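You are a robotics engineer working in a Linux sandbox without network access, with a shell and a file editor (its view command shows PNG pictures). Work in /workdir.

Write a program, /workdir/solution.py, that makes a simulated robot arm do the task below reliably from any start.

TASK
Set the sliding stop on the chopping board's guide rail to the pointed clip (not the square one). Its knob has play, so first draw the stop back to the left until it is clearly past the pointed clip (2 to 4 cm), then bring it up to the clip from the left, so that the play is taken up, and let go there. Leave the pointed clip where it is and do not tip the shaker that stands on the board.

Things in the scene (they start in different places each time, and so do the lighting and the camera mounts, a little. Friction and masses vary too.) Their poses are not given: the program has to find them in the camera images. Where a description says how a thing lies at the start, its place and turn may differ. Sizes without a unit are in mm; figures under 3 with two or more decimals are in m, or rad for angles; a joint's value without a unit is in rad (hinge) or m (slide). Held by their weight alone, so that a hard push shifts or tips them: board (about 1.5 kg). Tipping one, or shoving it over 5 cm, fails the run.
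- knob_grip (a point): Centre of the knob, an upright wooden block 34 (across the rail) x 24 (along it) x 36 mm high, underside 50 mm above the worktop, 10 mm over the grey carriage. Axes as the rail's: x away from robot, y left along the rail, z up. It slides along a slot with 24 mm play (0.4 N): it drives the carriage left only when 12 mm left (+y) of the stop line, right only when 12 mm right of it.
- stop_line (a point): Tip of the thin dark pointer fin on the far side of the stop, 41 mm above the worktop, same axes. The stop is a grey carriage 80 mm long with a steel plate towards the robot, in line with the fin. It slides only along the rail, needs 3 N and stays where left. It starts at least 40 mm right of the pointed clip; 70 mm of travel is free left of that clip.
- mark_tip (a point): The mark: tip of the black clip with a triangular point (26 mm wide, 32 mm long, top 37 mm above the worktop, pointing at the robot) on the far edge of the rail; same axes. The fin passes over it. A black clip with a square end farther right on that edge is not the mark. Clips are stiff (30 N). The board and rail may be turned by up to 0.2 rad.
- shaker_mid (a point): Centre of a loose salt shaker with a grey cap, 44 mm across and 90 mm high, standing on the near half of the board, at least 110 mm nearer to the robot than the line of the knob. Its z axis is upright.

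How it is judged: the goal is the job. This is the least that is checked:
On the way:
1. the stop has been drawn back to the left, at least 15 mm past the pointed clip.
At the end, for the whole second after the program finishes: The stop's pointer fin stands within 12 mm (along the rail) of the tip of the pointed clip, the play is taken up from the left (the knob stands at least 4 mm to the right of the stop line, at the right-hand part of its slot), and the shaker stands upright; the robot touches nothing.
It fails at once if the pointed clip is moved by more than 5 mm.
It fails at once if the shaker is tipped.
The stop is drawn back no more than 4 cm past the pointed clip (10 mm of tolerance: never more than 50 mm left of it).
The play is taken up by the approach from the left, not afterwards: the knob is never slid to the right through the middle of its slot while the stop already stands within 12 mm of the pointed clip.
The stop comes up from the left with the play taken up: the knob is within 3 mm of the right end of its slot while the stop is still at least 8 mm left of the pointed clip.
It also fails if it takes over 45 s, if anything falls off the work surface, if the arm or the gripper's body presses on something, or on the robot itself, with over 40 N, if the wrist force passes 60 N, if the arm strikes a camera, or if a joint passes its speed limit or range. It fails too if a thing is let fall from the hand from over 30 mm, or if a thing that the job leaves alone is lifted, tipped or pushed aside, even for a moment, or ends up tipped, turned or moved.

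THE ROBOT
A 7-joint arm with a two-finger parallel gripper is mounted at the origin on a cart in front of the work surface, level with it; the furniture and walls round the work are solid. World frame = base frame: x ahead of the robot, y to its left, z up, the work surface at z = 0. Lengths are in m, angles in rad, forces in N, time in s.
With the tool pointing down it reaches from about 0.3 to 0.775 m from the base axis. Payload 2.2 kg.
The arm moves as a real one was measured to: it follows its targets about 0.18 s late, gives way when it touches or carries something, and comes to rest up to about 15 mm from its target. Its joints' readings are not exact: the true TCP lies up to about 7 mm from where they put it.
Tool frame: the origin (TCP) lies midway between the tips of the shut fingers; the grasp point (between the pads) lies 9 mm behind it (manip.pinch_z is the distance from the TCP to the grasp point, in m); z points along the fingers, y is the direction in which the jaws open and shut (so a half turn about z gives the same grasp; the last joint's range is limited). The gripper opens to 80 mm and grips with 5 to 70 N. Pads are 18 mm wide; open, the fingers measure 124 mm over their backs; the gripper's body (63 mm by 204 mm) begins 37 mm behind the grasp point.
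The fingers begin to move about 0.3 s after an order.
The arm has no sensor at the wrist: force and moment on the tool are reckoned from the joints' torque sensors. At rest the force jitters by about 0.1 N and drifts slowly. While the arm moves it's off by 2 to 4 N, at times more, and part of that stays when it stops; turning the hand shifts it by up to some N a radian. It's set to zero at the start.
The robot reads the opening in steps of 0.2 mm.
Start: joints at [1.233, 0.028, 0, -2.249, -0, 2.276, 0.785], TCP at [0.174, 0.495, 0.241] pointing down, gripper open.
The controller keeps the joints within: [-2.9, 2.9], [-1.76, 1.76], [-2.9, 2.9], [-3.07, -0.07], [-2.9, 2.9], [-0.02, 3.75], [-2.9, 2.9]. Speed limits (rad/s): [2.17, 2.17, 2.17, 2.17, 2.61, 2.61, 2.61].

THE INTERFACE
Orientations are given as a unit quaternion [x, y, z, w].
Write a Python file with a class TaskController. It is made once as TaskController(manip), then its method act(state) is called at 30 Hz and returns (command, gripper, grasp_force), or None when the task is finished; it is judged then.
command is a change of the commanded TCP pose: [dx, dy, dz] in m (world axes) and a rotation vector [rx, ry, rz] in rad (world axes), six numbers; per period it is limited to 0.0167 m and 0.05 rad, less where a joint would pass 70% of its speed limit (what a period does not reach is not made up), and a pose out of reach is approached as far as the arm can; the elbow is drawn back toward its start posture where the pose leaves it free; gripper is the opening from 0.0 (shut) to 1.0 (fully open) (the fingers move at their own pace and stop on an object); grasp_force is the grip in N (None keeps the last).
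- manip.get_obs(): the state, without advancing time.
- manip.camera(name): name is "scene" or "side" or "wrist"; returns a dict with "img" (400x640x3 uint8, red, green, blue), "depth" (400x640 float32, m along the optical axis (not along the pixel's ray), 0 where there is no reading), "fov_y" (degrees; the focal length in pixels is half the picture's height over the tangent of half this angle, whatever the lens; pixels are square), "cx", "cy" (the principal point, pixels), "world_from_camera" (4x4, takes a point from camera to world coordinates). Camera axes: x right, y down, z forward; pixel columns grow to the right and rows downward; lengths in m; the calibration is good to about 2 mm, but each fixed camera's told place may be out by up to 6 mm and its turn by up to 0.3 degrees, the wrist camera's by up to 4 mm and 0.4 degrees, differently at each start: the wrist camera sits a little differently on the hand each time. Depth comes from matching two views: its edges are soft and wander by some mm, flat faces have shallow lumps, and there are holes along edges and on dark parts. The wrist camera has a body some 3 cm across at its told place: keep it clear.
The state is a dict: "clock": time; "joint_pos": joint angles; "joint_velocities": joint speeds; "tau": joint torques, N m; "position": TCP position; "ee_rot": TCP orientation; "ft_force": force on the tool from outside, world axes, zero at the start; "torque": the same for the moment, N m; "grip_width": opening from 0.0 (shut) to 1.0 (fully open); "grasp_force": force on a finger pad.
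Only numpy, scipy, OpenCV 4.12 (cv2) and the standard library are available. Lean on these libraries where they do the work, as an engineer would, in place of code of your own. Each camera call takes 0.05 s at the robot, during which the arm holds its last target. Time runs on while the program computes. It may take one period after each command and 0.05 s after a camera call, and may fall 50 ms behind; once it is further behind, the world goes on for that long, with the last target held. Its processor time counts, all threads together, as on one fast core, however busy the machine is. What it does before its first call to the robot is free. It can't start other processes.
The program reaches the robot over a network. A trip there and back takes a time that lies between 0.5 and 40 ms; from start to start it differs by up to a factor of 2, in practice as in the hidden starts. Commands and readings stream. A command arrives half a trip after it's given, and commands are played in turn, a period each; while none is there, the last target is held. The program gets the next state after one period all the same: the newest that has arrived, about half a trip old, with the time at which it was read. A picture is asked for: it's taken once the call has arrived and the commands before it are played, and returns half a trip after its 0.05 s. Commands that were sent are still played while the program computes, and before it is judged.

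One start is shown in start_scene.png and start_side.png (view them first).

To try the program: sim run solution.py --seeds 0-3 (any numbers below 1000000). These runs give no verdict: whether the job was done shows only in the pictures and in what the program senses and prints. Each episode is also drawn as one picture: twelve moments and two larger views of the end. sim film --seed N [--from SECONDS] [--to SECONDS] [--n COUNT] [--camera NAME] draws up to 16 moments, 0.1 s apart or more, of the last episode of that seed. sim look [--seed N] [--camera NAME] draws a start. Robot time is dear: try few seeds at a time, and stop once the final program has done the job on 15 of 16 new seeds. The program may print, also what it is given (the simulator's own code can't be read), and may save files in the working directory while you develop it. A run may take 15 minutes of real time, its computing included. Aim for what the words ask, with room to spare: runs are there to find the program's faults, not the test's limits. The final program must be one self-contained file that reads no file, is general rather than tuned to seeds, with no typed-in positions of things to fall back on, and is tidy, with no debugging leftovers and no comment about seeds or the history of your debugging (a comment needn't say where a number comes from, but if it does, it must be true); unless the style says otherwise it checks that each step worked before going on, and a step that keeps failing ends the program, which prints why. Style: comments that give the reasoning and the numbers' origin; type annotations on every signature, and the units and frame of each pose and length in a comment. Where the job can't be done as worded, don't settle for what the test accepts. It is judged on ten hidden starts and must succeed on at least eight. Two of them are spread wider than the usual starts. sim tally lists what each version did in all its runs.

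View /workdir/start_scene.png

View /workdir/start_side.png

```bash
cd /workdir; ls -la; sim --help; sim run --help; sim look --help; sim film --help; nproc; python3 -c "import matplotlib; print(1)"
```

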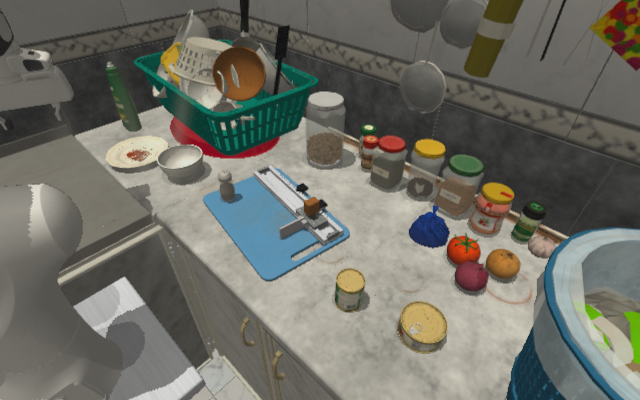

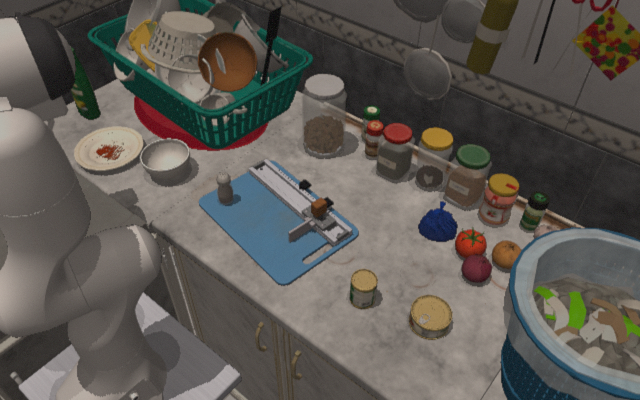

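```text
total 788
drwxr-xr-x  3 agent agent   4096 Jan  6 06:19 .
drwxr-xr-x 23 root  root    4096 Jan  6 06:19 ..
drwxr-xr-x  2 agent agent   4096 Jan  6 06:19 pics
-rw-r--r--  1 agent agent 375549 Jan  1  1970 start_scene.png
-rw-r--r--  1 agent agent 415365 Jan  1  1970 start_side.png
usage: sim [-h] {run,look,film,tally} ...

positional arguments:
  {run,look,film,tally}

options:
  -h, --help            show this help message and exit
usage: sim run [-h] [--seeds SEEDS] [--film] program

positional arguments:
  program

options:
  -h, --help     show this help message and exit
  --seeds SEEDS
  --film
usage: sim look [-h] [--seed SEED] [--camera CAMERA]

options:
  -h, --help       show this help message and exit
  --seed SEED
  --camera CAMERA
usage: sim film [-h] [--seed SEED] [--from START] [--to STOP] [--n N]
                [--camera CAMERA]

options:
  -h, --help       show this help message and exit
  --seed SEED
  --from START
  --to STOP
  --n N
  --camera CAMERA
4
Traceback (most recent call last):
  File "<string>", line 1, in <module>
    import matplotlib; print(1)
    ^^^^^^^^^^^^^^^^^
ModuleNotFoundError: No module named 'matplotlib'
```

```bash
cd /workdir; for s in 1 2 3; do sim look --seed $s; done; sim look --seed 1 --camera wrist; ls pics; sim tally
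```

```text
picture: /workdir/pics/look_1.png
picture: /workdir/pics/look_2.png
picture: /workdir/pics/look_3.png
picture: /workdir/pics/look_4.png
look_1.png
look_2.png
look_3.png
look_4.png
no runs yet
```

```bash
cd /workdir; python3 -c "
import cv2,numpy as np
a=[cv2.imread(f'pics/look_{i}.png') for i in (1,2,3,4)]
print([x.shape for x in a])
cv2.imwrite('m.png',np.vstack([np.hstack(a[:2]),np.hstack(a[2:])]))"
```

View /workdir/m.png

```text
[(400, 640, 3), (400, 640, 3), (400, 640, 3), (400, 640, 3)]
```

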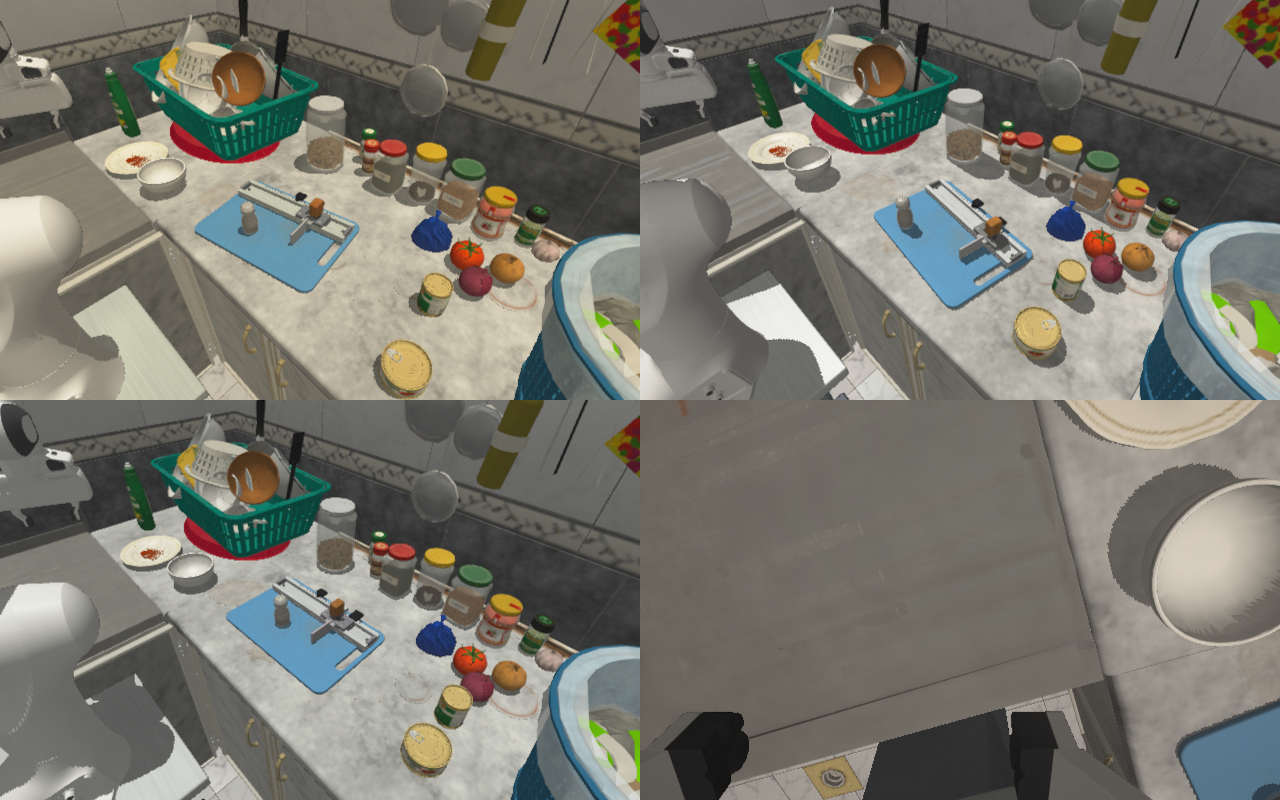

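```bash
cd /workdir; mkdir -p dev; cat > dev/p0.py <<'E'
import pickle,numpy as np,time
class TaskController:
    def __init__(s,m): s.m=m
    def act(s,st):
        d={n:s.m.camera(n) for n in ("scene","side","wrist")}
        d['st']=st
        print(st, s.m.pinch_z)
        for n in ("scene","side","wrist"): print(n,{k:v for k,v in d[n].items() if k not in('img','depth')})
        pickle.dump(d,open('/workdir/dev/d0.pkl','wb'))
        return None
E
sim run dev/p0.py --seeds 0; ls dev pics
```

```text
seed 0: ran (1.46 s)
  peaks (forces smoothed over 0.04 s; joint_speed as a share of its limit): {'wrist_N': 0.05, 'joint_speed': 0.0}
  printed:
    {'clock': 0.0, 'joint_pos': array([ 1.23289506e+00,  2.66645024e-02,  9.52853591e-05, -2.24793588e+00,
           -1.53891421e-07,  2.27616436e+00,  7.85409248e-01]), 'joint_velocities': array([-1.82462366e-03, -4.88240321e-04, -1.24307043e-03,  5.67646495e-05,
            8.69523817e-04,  2.27487409e-03,  3.59384176e-04]), 'tau': array([-1.95232504e-02, -2.89075160e+01,  3.81521026e-02,  2.06930495e+01,
            4.75046583e-01,  2.21263677e+00,  2.20298902e-01]), 'position': array([0.17412087, 0.49568981, 0.2420278 ]), 'ee_rot': array([ 8.15913154e-01,  5.78173948e-01,  6.37329784e-04, -4.53122497e-04]), 'ft_force': array([0., 0., 0.]), 'torque': array([-0.00156379, -0.00101152, -0.00235219]), 'grasp_force': 0.0, 'grip_width': 1.0002484472049689} 0.0088
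    scene {'fov_y': 59.46749253431063, 'cx': 316.2688341186726, 'cy': 201.16264281509538, 'world_from_camera': array([[ 0.68546084, -0.48780612,  0.54054475,  0.085515  ],
           [-0.72764791, -0.43251127,  0.53241198, -0.4923422 ],
           [-0.02592213, -0.75827382, -0.65142065,  0.63048885],
           [ 0.        ,  0.        ,  0.        ,  1.        ]])}
    side {'fov_y': 39.61077446260137, 'cx': 315.4326866434866, 'cy': 203.75868143569338, 'world_from_camera': array([[ 0.60387963, -0.57089464,  0.55624518, -0.18729851],
           [-0.79688119, -0.41700585,  0.43713441, -0.62090958],
           [-0.0176002 , -0.70723789, -0.70675654,  1.01664019],
           [ 0.        ,  0.        ,  0.        ,  1.        ]])}
    wrist {'fov_y': 56.477790435783945, 'cx': 317.5549538258864, 'cy': 194.27281957438714, 'world_from_camera': array([[ 9.43296929e-01, -3.11055030e-01, -1.15912347e-01,
             2.20712707e-01],
           [-3.31949888e-01, -8.83477410e-01, -3.30570624e-01,
             5.60722464e-01],
           [ 4.19715113e-04,  3.50303345e-01, -9.36636210e-01,
             3.34500579e-01],
           [ 0.00000000e+00,  0.00000000e+00,  0.00000000e+00,
             1.00000000e+00]])}
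1 run
dev:
d0.pkl
p0.py

pics:
look_1.png
look_2.png
look_3.png
look_4.png
```

```bash
cd /workdir; cat > dev/u.py <<'E'
import pickle,numpy as np,cv2
from scipy.spatial.transform import Rotation as R
def cloud(c):
    h,w=c['depth'].shape; f=h/2/np.tan(np.radians(c['fov_y'])/2)
    u,v=np.meshgrid(np.arange(w),np.arange(h)); z=c['depth']
    p=np.stack([(u-c['cx'])*z/f,(v-c['cy'])*z/f,z],-1)
    T=c['world_from_camera']; return p@T[:3,:3].T+T[:3,3]
def hm(c,lo=0,hi=.1):
    P=cloud(c); z=np.clip((P[...,2]-lo)/(hi-lo),0,1); im=cv2.applyColorMap((z*255).astype('u1'),cv2.COLORMAP_TURBO); im[c['depth']==0]=0; return im
E
python3 -c "
from dev.u import *
d=pickle.load(open('dev/d0.pkl','rb'))
st=d['st'];Rm=R.from_quat(st['ee_rot']).as_matrix();T=d['wrist']['world_from_camera']
print(Rm, Rm.T@(T[:3,3]-st['position']), Rm.T@T[:3,:3])
o=[]
for n in('scene','side'):
  c=d[n];P=cloud(c)
  o.append(np.hstack([cv2.resize(x[140:300,180:380],None,fx=4,fy=4,interpolation=0) for x in (c['img'][...,::-1],hm(c))]))
  for px in [(311,207),(320,208),(226,188),(270,277),(326,130),(388,165),(200,100),(430,230)]: print(n,px,P[px[1],px[0]],c['img'][px[1],px[0]])
cv2.imwrite('m.png',np.vstack(o))"
```

View /workdir/m.png

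```text
[[ 3.31428960e-01  9.43480036e-01  5.16044263e-04]
 [ 9.43478881e-01 -3.31429362e-01  1.47639217e-03]
 [ 1.56397875e-03 -2.44225646e-06 -9.99998777e-01]] [ 0.07694344  0.02240451 -0.0923526 ] [[-5.51132384e-04 -9.36087056e-01 -3.51767991e-01]
 [ 9.99999759e-01 -6.64712810e-04  2.02112779e-04]
 [-4.23019846e-04 -3.51767794e-01  9.36087197e-01]]
scene (311, 207) [0.57301083 0.00827442 0.010803  ] [107 154 183]
scene (320, 208) [ 0.58582798 -0.01257867  0.01104691] [105 147 174]
scene (226, 188) [0.47591713 0.25976413 0.00098662] [173 170 159]
scene (270, 277) [ 0.35060446 -0.08053689  0.00516588] [190 189 182]
scene (326, 130) [0.7562602  0.11869174 0.12336859] [122 115 102]
scene (388, 165) [ 0.79682352 -0.07604865  0.06791358] [131 124 106]
scene (200, 100) [0.5591694  0.44582562 0.1882737 ] [170 179 166]
scene (430, 230) [ 0.68749975 -0.27548656  0.0291042 ] [59 66 98]
side (311, 207) [0.58512544 0.00067467 0.01499386] [95 89 88]
side (320, 208) [ 0.58736734 -0.02633616  0.02571824] [187 179 176]
side (226, 188) [0.51634038 0.2339053  0.00403925] [139 130 124]
side (270, 277) [ 0.36616692 -0.04720923 -0.00754769] [148 140 140]
side (326, 130) [0.78448309 0.09990346 0.09075836] [83 72 63]
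side (388, 165) [ 0.79683896 -0.09295547  0.05480701] [65 61 54]
side (200, 100) [0.6003929  0.37681304 0.17973547] [99 95 90]
side (430, 230) [ 0.68504219 -0.2833147   0.02428008] [28 36 72]
```

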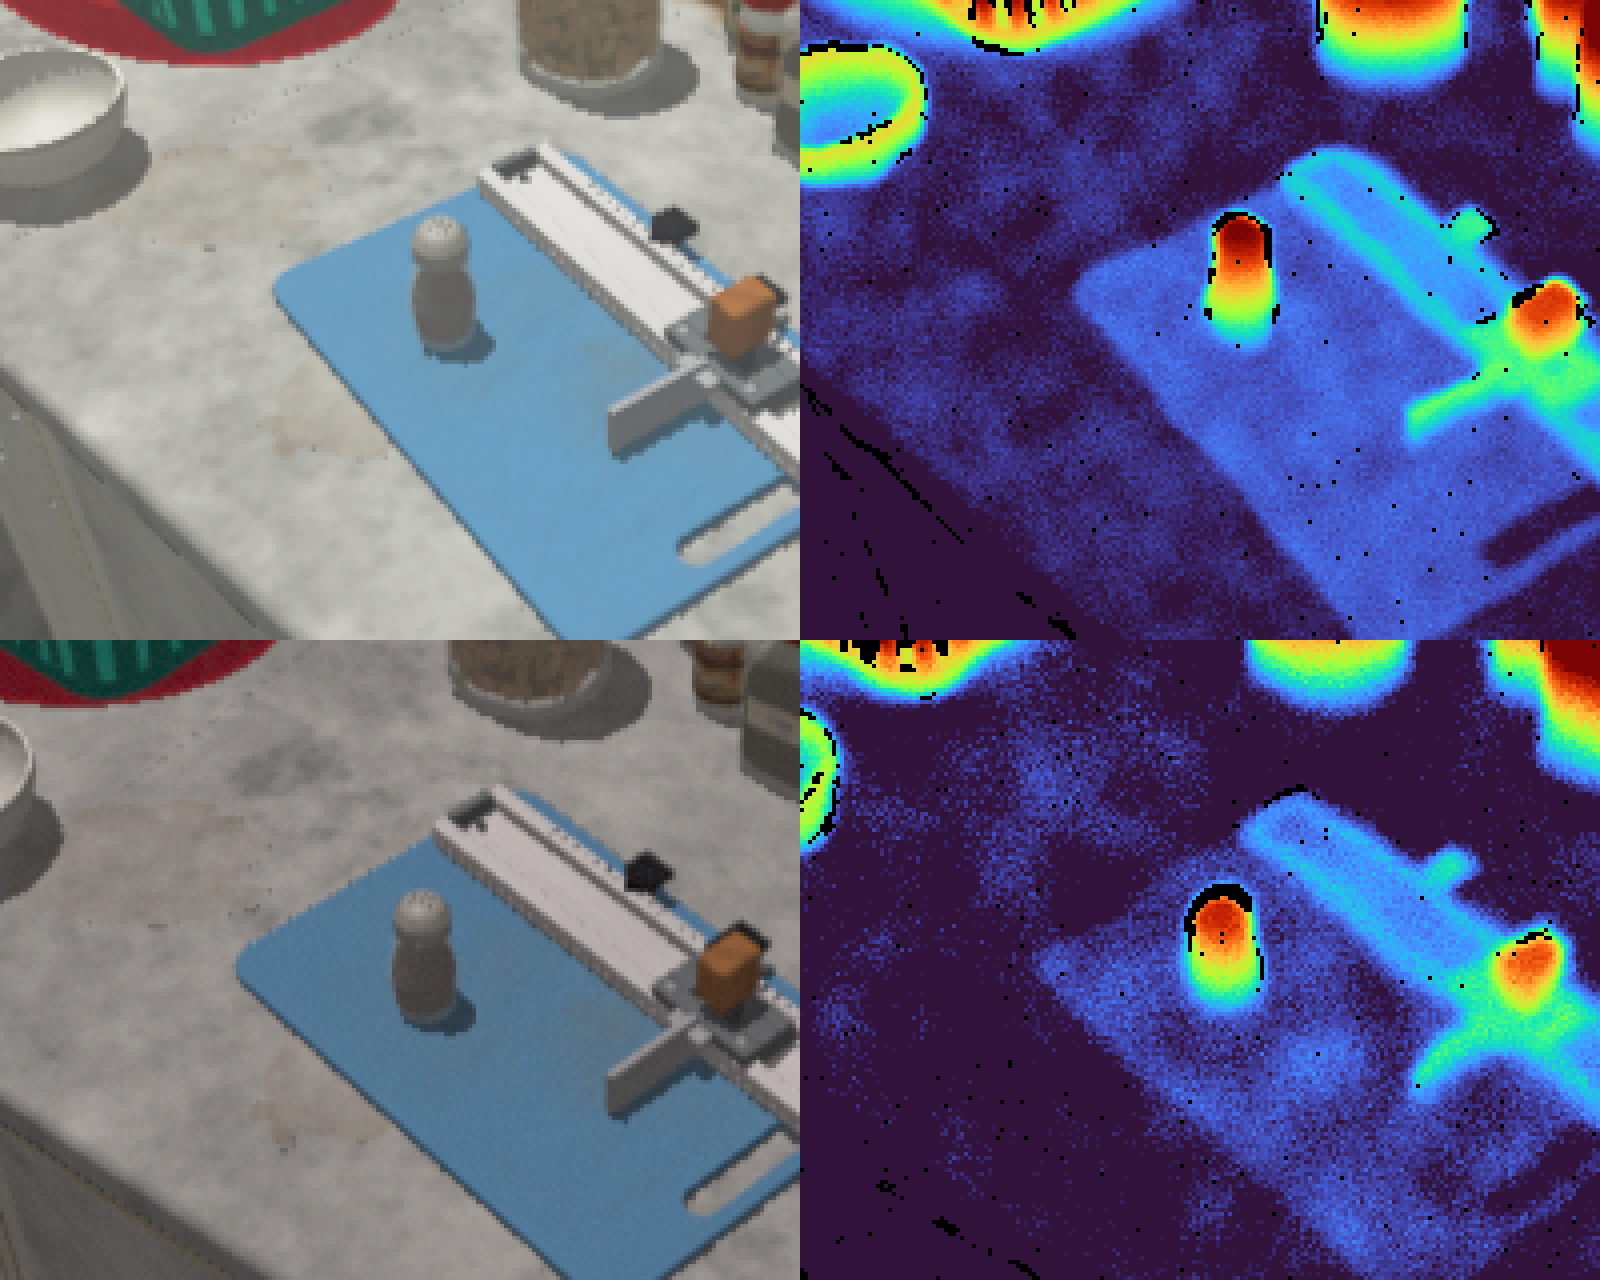

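```bash
cd /workdir; python3 -c "
from dev.u import *
d=pickle.load(open('dev/d0.pkl','rb'))
H=np.full((500,800),-1.);C=np.zeros((500,800,3),'u1')
for n in('scene','side'):
  c=d[n];P=cloud(c)[c['depth']>0];col=c['img'][c['depth']>0]
  o=np.argsort(P[:,2]);P=P[o];col=col[o]
  r=((1.0-P[:,0])/.002).astype(int);k=((0.9-P[:,1])/.002).astype(int);m=(r>=0)&(r<500)&(k>=0)&(k<800)
  np.maximum.at(H,(r[m],k[m]),P[m,2]);C[r[m],k[m]]=col[m][:,::-1]
H=cv2.dilate(H,np.ones((2,2)))
im=cv2.applyColorMap((np.clip(H/.4,0,1)*255).astype('u1'),cv2.COLORMAP_TURBO)
for I in(im,C):
  for i in range(0,500,50): cv2.line(I,(0,i),(800,i),(90,90,90));cv2.putText(I,'%.1f'%(1-i*.002),(0,i),0,.4,(255,255,255))
  for i in range(0,800,50): cv2.line(I,(i,0),(i,500),(90,90,90));cv2.putText(I,'%.1f'%(.9-i*.002),(i,10),0,.4,(255,255,255))
cv2.imwrite('m.png',np.vstack([im,C]))"
```

View /workdir/m.png

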